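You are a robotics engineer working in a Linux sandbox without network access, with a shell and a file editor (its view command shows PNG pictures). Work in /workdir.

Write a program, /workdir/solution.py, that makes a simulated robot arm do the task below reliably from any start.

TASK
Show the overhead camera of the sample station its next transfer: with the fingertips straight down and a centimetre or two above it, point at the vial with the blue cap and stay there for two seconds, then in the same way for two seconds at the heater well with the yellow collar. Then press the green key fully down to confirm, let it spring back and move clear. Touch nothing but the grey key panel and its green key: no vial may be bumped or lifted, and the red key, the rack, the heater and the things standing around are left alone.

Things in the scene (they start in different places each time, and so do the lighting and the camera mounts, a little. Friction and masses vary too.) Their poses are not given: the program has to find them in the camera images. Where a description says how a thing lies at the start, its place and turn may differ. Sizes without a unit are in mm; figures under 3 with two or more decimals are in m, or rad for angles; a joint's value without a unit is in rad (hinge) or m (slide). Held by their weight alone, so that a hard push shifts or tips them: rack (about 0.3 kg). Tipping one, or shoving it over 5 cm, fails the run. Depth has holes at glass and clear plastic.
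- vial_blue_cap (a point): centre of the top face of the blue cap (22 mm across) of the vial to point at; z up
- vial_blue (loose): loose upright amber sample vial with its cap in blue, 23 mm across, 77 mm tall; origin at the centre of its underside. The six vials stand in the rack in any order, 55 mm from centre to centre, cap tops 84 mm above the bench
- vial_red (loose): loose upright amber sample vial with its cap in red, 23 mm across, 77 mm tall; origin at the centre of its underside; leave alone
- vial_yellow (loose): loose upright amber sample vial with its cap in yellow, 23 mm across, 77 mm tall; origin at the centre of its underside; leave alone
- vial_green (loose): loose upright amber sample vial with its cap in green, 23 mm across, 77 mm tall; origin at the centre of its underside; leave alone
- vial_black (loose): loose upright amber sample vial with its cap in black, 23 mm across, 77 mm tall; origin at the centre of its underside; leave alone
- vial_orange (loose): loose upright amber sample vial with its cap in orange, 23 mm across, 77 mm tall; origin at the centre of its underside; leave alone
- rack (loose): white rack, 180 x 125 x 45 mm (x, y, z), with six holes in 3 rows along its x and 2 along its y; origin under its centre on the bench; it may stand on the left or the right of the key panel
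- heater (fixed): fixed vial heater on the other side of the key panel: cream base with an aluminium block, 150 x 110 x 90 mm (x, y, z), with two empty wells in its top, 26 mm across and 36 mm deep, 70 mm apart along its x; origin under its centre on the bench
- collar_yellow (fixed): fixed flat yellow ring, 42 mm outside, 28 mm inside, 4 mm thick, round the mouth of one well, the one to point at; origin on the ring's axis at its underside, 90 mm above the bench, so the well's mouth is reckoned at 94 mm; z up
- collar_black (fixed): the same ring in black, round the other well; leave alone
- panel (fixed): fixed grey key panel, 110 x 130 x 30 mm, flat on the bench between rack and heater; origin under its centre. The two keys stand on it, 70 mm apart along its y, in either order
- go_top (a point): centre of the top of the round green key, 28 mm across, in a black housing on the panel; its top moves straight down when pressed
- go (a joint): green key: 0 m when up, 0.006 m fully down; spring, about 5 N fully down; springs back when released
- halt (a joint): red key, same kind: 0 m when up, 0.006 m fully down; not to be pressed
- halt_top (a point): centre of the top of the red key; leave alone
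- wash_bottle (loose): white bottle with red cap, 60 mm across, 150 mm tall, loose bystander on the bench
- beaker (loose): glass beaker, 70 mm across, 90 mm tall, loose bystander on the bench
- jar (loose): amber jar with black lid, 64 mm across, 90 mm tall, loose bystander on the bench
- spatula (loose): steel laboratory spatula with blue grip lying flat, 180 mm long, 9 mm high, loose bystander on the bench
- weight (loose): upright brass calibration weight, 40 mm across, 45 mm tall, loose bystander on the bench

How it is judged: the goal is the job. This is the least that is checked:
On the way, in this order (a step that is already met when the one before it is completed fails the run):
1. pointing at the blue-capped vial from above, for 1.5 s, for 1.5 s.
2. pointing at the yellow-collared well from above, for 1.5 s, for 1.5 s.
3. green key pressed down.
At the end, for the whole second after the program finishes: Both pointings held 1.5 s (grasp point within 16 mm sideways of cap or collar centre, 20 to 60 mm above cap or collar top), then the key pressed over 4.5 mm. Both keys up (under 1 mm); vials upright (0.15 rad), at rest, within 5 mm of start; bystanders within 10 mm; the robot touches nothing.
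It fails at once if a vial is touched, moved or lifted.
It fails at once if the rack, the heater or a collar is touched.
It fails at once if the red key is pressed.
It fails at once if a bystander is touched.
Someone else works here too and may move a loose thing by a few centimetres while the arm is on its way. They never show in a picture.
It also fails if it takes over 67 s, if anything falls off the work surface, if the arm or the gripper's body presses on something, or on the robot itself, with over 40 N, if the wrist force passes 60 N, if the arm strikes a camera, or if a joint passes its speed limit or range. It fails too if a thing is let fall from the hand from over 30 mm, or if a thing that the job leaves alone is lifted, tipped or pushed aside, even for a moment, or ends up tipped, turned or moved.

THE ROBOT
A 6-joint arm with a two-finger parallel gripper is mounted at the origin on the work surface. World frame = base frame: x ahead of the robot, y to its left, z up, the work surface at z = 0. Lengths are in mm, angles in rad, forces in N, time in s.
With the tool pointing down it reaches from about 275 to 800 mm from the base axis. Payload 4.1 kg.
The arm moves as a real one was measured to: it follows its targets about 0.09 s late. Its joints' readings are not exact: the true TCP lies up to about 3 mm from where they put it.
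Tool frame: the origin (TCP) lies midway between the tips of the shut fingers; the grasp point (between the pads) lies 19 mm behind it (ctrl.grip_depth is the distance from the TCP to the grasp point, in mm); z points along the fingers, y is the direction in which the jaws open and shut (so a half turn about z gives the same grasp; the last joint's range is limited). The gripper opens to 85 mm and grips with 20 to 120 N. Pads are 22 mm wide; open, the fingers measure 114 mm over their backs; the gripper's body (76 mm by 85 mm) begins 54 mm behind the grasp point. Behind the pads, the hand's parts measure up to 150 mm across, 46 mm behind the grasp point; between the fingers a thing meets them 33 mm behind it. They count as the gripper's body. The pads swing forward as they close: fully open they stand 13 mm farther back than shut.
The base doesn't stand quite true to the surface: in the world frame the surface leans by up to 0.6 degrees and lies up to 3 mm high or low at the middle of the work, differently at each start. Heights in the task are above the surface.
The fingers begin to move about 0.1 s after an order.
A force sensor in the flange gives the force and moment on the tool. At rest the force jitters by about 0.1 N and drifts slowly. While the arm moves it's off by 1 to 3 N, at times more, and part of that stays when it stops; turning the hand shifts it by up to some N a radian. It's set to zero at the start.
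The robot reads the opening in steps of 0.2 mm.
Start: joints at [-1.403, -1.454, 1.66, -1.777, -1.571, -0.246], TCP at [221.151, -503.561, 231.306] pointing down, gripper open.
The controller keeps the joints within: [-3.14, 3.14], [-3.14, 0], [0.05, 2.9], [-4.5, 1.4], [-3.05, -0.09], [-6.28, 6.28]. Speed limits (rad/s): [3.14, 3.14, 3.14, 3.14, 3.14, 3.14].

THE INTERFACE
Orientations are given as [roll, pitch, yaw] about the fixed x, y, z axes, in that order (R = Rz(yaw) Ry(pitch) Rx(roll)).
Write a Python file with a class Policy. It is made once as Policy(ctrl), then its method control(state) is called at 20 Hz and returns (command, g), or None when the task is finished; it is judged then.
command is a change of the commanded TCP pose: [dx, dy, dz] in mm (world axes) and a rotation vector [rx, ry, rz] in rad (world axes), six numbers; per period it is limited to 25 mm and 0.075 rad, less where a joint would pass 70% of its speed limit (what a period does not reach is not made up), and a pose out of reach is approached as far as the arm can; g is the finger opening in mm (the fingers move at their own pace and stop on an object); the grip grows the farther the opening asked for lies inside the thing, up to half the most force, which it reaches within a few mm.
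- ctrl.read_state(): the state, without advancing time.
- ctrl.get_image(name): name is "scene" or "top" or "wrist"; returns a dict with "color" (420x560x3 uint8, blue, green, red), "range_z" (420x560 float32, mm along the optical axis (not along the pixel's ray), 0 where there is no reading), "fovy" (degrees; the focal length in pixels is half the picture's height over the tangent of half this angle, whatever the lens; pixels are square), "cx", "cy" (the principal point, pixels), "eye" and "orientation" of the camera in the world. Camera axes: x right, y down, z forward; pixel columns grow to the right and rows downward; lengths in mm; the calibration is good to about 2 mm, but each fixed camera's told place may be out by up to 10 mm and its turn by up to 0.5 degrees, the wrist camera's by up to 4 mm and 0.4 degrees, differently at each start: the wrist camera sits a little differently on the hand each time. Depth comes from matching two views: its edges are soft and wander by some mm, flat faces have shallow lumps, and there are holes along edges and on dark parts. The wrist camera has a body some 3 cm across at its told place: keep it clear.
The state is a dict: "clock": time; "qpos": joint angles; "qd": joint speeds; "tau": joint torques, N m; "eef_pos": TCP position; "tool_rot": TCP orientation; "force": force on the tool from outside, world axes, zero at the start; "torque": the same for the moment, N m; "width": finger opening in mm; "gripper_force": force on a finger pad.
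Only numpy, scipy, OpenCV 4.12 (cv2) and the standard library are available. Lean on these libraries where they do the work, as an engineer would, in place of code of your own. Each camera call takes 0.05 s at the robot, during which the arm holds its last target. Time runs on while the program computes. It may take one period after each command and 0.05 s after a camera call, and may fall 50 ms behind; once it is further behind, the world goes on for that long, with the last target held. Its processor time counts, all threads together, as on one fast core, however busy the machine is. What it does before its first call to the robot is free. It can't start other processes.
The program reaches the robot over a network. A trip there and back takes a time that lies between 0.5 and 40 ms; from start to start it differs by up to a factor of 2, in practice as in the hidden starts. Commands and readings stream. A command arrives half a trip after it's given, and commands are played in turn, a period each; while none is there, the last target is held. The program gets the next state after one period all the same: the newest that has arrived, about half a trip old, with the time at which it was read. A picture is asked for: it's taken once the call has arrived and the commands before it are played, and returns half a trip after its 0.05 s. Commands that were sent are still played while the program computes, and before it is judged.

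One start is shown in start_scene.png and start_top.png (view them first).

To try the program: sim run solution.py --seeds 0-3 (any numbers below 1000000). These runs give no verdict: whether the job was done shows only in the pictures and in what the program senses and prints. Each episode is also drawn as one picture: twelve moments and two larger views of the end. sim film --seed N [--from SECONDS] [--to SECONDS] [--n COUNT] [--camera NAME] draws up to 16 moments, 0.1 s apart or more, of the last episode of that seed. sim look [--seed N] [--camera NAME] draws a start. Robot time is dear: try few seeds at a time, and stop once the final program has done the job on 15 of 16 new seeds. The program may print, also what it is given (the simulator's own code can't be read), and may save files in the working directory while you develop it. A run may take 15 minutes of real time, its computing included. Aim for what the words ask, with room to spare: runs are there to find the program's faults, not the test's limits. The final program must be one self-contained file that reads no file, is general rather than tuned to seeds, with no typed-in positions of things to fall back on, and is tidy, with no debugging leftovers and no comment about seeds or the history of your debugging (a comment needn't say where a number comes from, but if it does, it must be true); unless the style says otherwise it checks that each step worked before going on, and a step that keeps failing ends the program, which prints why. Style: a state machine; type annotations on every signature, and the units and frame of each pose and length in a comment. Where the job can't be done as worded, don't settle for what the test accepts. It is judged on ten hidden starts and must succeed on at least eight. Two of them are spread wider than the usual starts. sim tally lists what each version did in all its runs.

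View /workdir/start_scene.png

View /workdir/start_top.png

```bash
cd /workdir; ls -la; sim --help; sim run --help; sim look --help; sim film --help; python3 -V; nproc
```

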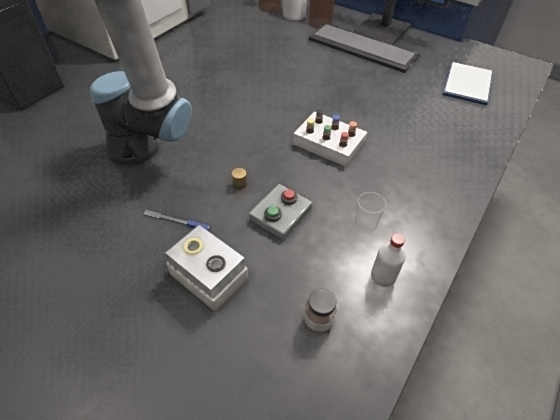

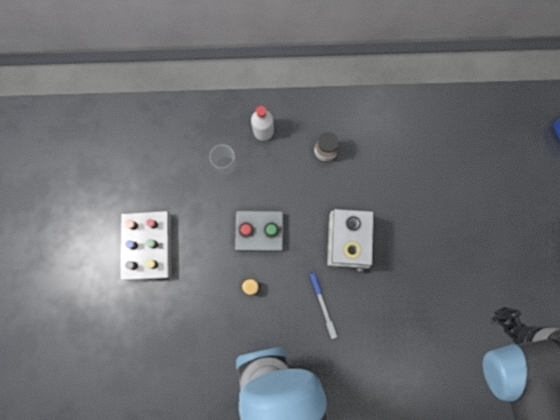

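```text
total 588
drwxr-xr-x  3 agent agent   4096 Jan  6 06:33 .
drwxr-xr-x 23 root  root    4096 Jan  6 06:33 ..
drwxr-xr-x  2 agent agent   4096 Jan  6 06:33 pics
-rw-r--r--  1 agent agent 291463 Jan  1  1970 start_scene.png
-rw-r--r--  1 agent agent 290989 Jan  1  1970 start_top.png
usage: sim [-h] {run,look,film,tally} ...

positional arguments:
  {run,look,film,tally}

options:
  -h, --help            show this help message and exit
usage: sim run [-h] [--seeds SEEDS] [--film] program

positional arguments:
  program

options:
  -h, --help     show this help message and exit
  --seeds SEEDS
  --film
usage: sim look [-h] [--seed SEED] [--camera CAMERA]

options:
  -h, --help       show this help message and exit
  --seed SEED
  --camera CAMERA
usage: sim film [-h] [--seed SEED] [--from START] [--to STOP] [--n N]
                [--camera CAMERA]

options:
  -h, --help       show this help message and exit
  --seed SEED
  --from START
  --to STOP
  --n N
  --camera CAMERA
Python 3.13.15
4
```

```bash
cd /workdir; mkdir -p data; cat > grab.py <<'E'
import numpy as np, pickle, time, os
class Policy:
    def __init__(s, ctrl):
        s.c=ctrl
        print([a for a in dir(ctrl) if not a.startswith('_')], ctrl.grip_depth)
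    def control(s, st):
        d={n:s.c.get_image(n) for n in ('scene','top','wrist')}
        d['state']=st
        print(st)
        for n in ('scene','top','wrist'):
            print(n,{k:v for k,v in d[n].items() if k not in('color','range_z')})
        k=len([f for f in os.listdir('/workdir/data') if f.startswith('s')])
        pickle.dump(d,open(f'/workdir/data/s{k}_{os.getpid()}.pkl','wb'))
        return None
E
time sim run grab.py --seeds 0-5; ls data pics; python3 -c "import cv2,scipy,matplotlib"
```

```text
seed 0: ran (1.47 s)
  peaks (forces smoothed over 0.04 s; joint_speed as a share of its limit): {'wrist_N': 0.02, 'joint_speed': 0.0}
  printed:
    ['MotionError', 'get_image', 'grip_depth', 'read_state'] 18.700000000000003
    {'clock': 0.0, 'qpos': array([-1.403112, -1.453512,  1.660032, -1.777296, -1.5708  , -0.246132]), 'qd': array([ 7.76132938e-04, -4.93359140e-04, -1.98554958e-03,  4.59179893e-05,
           -1.85854780e-03,  1.79470783e-05]), 'tau': array([-1.01080940e-01, -2.77132923e+01, -2.26964705e+01, -2.52653363e+00,
           -4.78139916e-03,  2.03063283e-03]), 'eef_pos': array([ 221.14313578, -503.55040127,  231.29665076]), 'tool_rot': array([-3.14159126e+00,  2.06091810e-05, -1.15698000e+00]), 'force': array([0., 0., 0.]), 'torque': array([-7.81701398e-05, -1.09987884e-03,  6.65328149e-04]), 'gripper_force': 0.0, 'width': 85.34}
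    scene {'fovy': 53.68751659042317, 'cx': 278.4622335252982, 'cy': 208.52514419628199, 'eye': array([ 876.72281662, -530.74766927,  868.25162119]), 'orientation': array([-2.47216805, -0.00325521,  0.58894581])}
    top {'fovy': 51.35256421701679, 'cx': 279.1890256305693, 'cy': 209.58468389251922, 'eye': array([ 319.12640288,  -28.90749628, 1203.44985345]), 'orientation': array([-2.93943248,  0.00803789, -1.59969459])}
    wrist {'fovy': 67.85156876422113, 'cx': 277.60543848638326, 'cy': 205.19600304187753, 'eye': array([ 261.79610094, -570.01218844,  373.6506355 ]), 'orientation': array([ 2.83292849e+00, -2.35988479e-04, -2.72749146e+00])}
seed 1: ran (1.49 s)
  peaks (forces smoothed over 0.04 s; joint_speed as a share of its limit): {'wrist_N': 0.03, 'joint_speed': 0.0}
  printed:
    ['MotionError', 'get_image', 'grip_depth', 'read_state'] 18.700000000000003
    {'clock': 0.0, 'qpos': array([-1.4031  , -1.453488,  1.660008, -1.777308, -1.5708  , -0.246096]), 'qd': array([-2.02431029e-04,  3.71977044e-04, -1.54692690e-03, -2.38534279e-06,
            2.06246495e-03,  1.47491703e-03]), 'tau': array([ 2.28210066e-01, -2.79012651e+01, -2.26655901e+01, -2.51800671e+00,
            1.57498891e-02,  4.92966789e-03]), 'eef_pos': array([ 221.15141677, -503.56097012,  231.29665703]), 'tool_rot': array([ 3.14159112e+00,  8.97078027e-06, -1.15700400e+00]), 'force': array([0., 0., 0.]), 'torque': array([0.01274822, 0.00849832, 0.00480367]), 'gripper_force': 0.0, 'width': 85.34}
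    scene {'fovy': 53.68751659042317, 'cx': 278.4622335252982, 'cy': 208.52514419628199, 'eye': array([ 887.91833934, -545.70151638,  823.5925209 ]), 'orientation': array([-2.43213896e+00, -6.31406620e-04,  5.74421969e-01])}
    top {'fovy': 51.35256421701679, 'cx': 279.1890256305693, 'cy': 209.58468389251922, 'eye': array([ 306.56772748,   -9.45802474, 1220.52349002]), 'orientation': array([-2.93925705,  0.01116496, -1.61140171])}
    wrist {'fovy': 67.85156876422113, 'cx': 277.60543848638326, 'cy': 205.19600304187753, 'eye': array([ 261.79718075, -570.01205796,  373.65413391]), 'orientation': array([ 2.83292851e+00, -2.35995908e-04, -2.72749127e+00])}
seed 2: ran (1.49 s)
  peaks (forces smoothed over 0.04 s; joint_speed as a share of its limit): {'wrist_N': 0.02, 'joint_speed': 0.0}
  printed:
    ['MotionError', 'get_image', 'grip_depth', 'read_state'] 18.700000000000003
    {'clock': 0.0, 'qpos': array([-1.403076, -1.453488,  1.66002 , -1.777296, -1.570812, -0.246072]), 'qd': array([-0.00042737, -0.0008024 ,  0.00143292,  0.00029331,  0.00111977,
           -0.00105531]), 'tau': array([-1.77634458e-01, -2.76840262e+01, -2.27024338e+01, -2.52835303e+00,
           -7.83307081e-03, -3.72297001e-03]), 'eef_pos': array([ 221.15901101, -503.54878938,  231.28965316]), 'tool_rot': array([ 3.14158533e+00,  3.51709395e-05, -1.15700400e+00]), 'force': array([0., 0., 0.]), 'torque': array([-0.0001957 ,  0.00185204,  0.00139661]), 'gripper_force': 0.0, 'width': 85.34}
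    scene {'fovy': 53.68751659042317, 'cx': 278.4622335252982, 'cy': 208.52514419628199, 'eye': array([ 893.09880792, -522.41480529,  846.81622601]), 'orientation': array([-2.47667997,  0.00768291,  0.59570231])}
    top {'fovy': 51.35256421701679, 'cx': 279.1890256305693, 'cy': 209.58468389251922, 'eye': array([ 309.24147522,   -3.603961  , 1227.56371004]), 'orientation': array([-2.9312697 ,  0.00587996, -1.67957078])}
    wrist {'fovy': 67.85156876422113, 'cx': 277.60543848638326, 'cy': 205.19600304187753, 'eye': array([ 261.79462766, -570.00814368,  373.65940549]), 'orientation': array([ 2.83292866e+00, -2.36150874e-04, -2.72749148e+00])}
seed 3: ran (1.47 s)
  peaks (forces smoothed over 0.04 s; joint_speed as a share of its limit): {'wrist_N': 0.02, 'joint_speed': 0.0}
  printed:
    ['MotionError', 'get_image', 'grip_depth', 'read_state'] 18.700000000000003
    {'clock': 0.0, 'qpos': array([-1.403088, -1.453488,  1.659996, -1.777296, -1.570776, -0.246096]), 'qd': array([-0.00065994,  0.00099155,  0.00025511,  0.00112585, -0.00010986,
           -0.0010545 ]), 'tau': array([-3.00708684e-01, -2.78998967e+01, -2.26710852e+01, -2.51376389e+00,
           -1.73765564e-02, -7.77458143e-04]), 'eef_pos': array([ 221.16409003, -503.55817201,  231.30126113]), 'tool_rot': array([-3.14157091e+00,  3.12391349e-06, -1.15699200e+00]), 'force': array([0., 0., 0.]), 'torque': array([-0.01003597,  0.00157191,  0.00765067]), 'gripper_force': 0.0, 'width': 85.34}
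    scene {'fovy': 53.68751659042317, 'cx': 278.4622335252982, 'cy': 208.52514419628199, 'eye': array([ 886.66785756, -533.51584657,  851.50765214]), 'orientation': array([-2.48111026, -0.00627709,  0.59918946])}
    top {'fovy': 51.35256421701679, 'cx': 279.1890256305693, 'cy': 209.58468389251922, 'eye': array([ 311.79552046,  -15.1631318 , 1223.97464966]), 'orientation': array([-2.9556477 ,  0.00660739, -1.54751909])}
    wrist {'fovy': 67.85156876422113, 'cx': 277.60543848638326, 'cy': 205.19600304187753, 'eye': array([ 261.79542566, -570.01112828,  373.65272025]), 'orientation': array([ 2.83292857e+00, -2.36025035e-04, -2.72749172e+00])}
seed 4: ran (1.48 s)
  peaks (forces smoothed over 0.04 s; joint_speed as a share of its limit): {'wrist_N': 0.02, 'joint_speed': 0.0}
  printed:
    ['MotionError', 'get_image', 'grip_depth', 'read_state'] 18.700000000000003
    {'clock': 0.0, 'qpos': array([-1.403088, -1.453488,  1.660008, -1.777284, -1.570788, -0.246096]), 'qd': array([-3.05892134e-04,  3.03563025e-04, -1.10165298e-03,  8.05712136e-05,
           -1.12590397e-03,  3.54512102e-04]), 'tau': array([ 1.91338986e-01, -2.79725755e+01, -2.26607749e+01, -2.51419571e+00,
            2.23307871e-03, -2.85401996e-03]), 'eef_pos': array([ 221.15959896, -503.55129904,  231.29425717]), 'tool_rot': array([-3.14157670e+00,  2.93242485e-05, -1.15699200e+00]), 'force': array([0., 0., 0.]), 'torque': array([ 0.0017803 , -0.00332976,  0.01558163]), 'gripper_force': 0.0, 'width': 85.34}
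    scene {'fovy': 53.68751659042317, 'cx': 278.4622335252982, 'cy': 208.52514419628199, 'eye': array([ 897.29581004, -505.68342297,  856.69492036]), 'orientation': array([-2.45058756,  0.01596782,  0.61683417])}
    top {'fovy': 51.35256421701679, 'cx': 279.1890256305693, 'cy': 209.58468389251922, 'eye': array([ 305.52719223,  -21.65286325, 1224.72384804]), 'orientation': array([-2.93552548, -0.00423443, -1.48403207])}
    wrist {'fovy': 67.85156876422113, 'cx': 277.60543848638326, 'cy': 205.19600304187753, 'eye': array([ 261.7986625 , -570.0132843 ,  373.65408687]), 'orientation': array([ 2.83292864e+00, -2.36076320e-04, -2.72749128e+00])}
seed 5: ran (1.48 s)
  peaks (forces smoothed over 0.04 s; joint_speed as a share of its limit): {'wrist_N': 0.01, 'joint_speed': 0.0}
  printed:
    ['MotionError', 'get_image', 'grip_depth', 'read_state'] 18.700000000000003
    {'clock': 0.0, 'qpos': array([-1.403088, -1.453512,  1.660008, -1.77732 , -1.570788, -0.24612 ]), 'qd': array([ 5.44396700e-04,  1.89826759e-03, -5.21075858e-05, -2.33460287e-03,
            1.17420468e-03, -4.50530676e-04]), 'tau': array([-1.63695528e-01, -2.76215637e+01, -2.27199809e+01, -2.52691204e+00,
           -1.11509642e-02,  2.40878890e-03]), 'eef_pos': array([ 221.16096826, -503.5593871 ,  231.31065892]), 'tool_rot': array([-3.14159132e+00, -2.88680376e-05, -1.15696800e+00]), 'force': array([0., 0., 0.]), 'torque': array([-0.01499562, -0.00527413, -0.00127934]), 'gripper_force': 0.0, 'width': 85.34}
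    scene {'fovy': 53.68751659042317, 'cx': 278.4622335252982, 'cy': 208.52514419628199, 'eye': array([ 884.96479077, -542.88654529,  847.25535678]), 'orientation': array([-2.45974476, -0.01433016,  0.58306075])}
    top {'fovy': 51.35256421701679, 'cx': 279.1890256305693, 'cy': 209.58468389251922, 'eye': array([ 308.71842533,   -9.97576642, 1208.42426049]), 'orientation': array([-2.94238919,  0.01128931, -1.68384201])}
    wrist {'fovy': 67.85156876422113, 'cx': 277.60543848638326, 'cy': 205.19600304187753, 'eye': array([ 261.79381851, -570.0081091 ,  373.65697042]), 'orientation': array([ 2.83292852e+00, -2.36038162e-04, -2.72749140e+00])}
6 run
data:
s0_866.pkl
s1_868.pkl
s2_862.pkl
s3_865.pkl
s4_1423.pkl
s5_1420.pkl

pics:

real	0m6.953s
user	0m0.029s
sys	0m0.000s
Traceback (most recent call last):
  File "<string>", line 1, in <module>
    import cv2,scipy,matplotlib
ModuleNotFoundError: No module named 'matplotlib'
```

```bash
cd /workdir; cat > v.py <<'E'
import pickle,glob,cv2,numpy as np
fs=sorted(glob.glob('data/s*.pkl'))
D=[pickle.load(open(f,'rb')) for f in fs]
t=[cv2.resize(d['top']['color'][60:380,60:460],None,fx=1.6,fy=1.6,interpolation=cv2.INTER_CUBIC) for d in D]
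cv2.imwrite('a.png',np.vstack([np.hstack(t[:3]),np.hstack(t[3:])]))
from scipy.spatial.transform import Rotation as R
def cloud(im):
    z=im['range_z'];f=210/np.tan(np.radians(im['fovy'])/2);v,u=np.mgrid[:420,:560]
    P=np.dstack([(u-im['cx'])/f*z,(v-im['cy'])/f*z,z])
    return P@R.from_euler('xyz',im['orientation']).as_matrix().T+im['eye']
rows=[]
for n in('top','scene','wrist'):
    im=D[0][n];h=cloud(im)[...,2];c=cv2.applyColorMap(np.clip((h+20)*1.5,0,255).astype('u1'),cv2.COLORMAP_TURBO);c[im['range_z']==0]=0
    rows.append(np.vstack([im['color'],c]))
cv2.imwrite('b.png',np.hstack(rows))
E
python3 v.py
```

View /workdir/a.png

View /workdir/b.png

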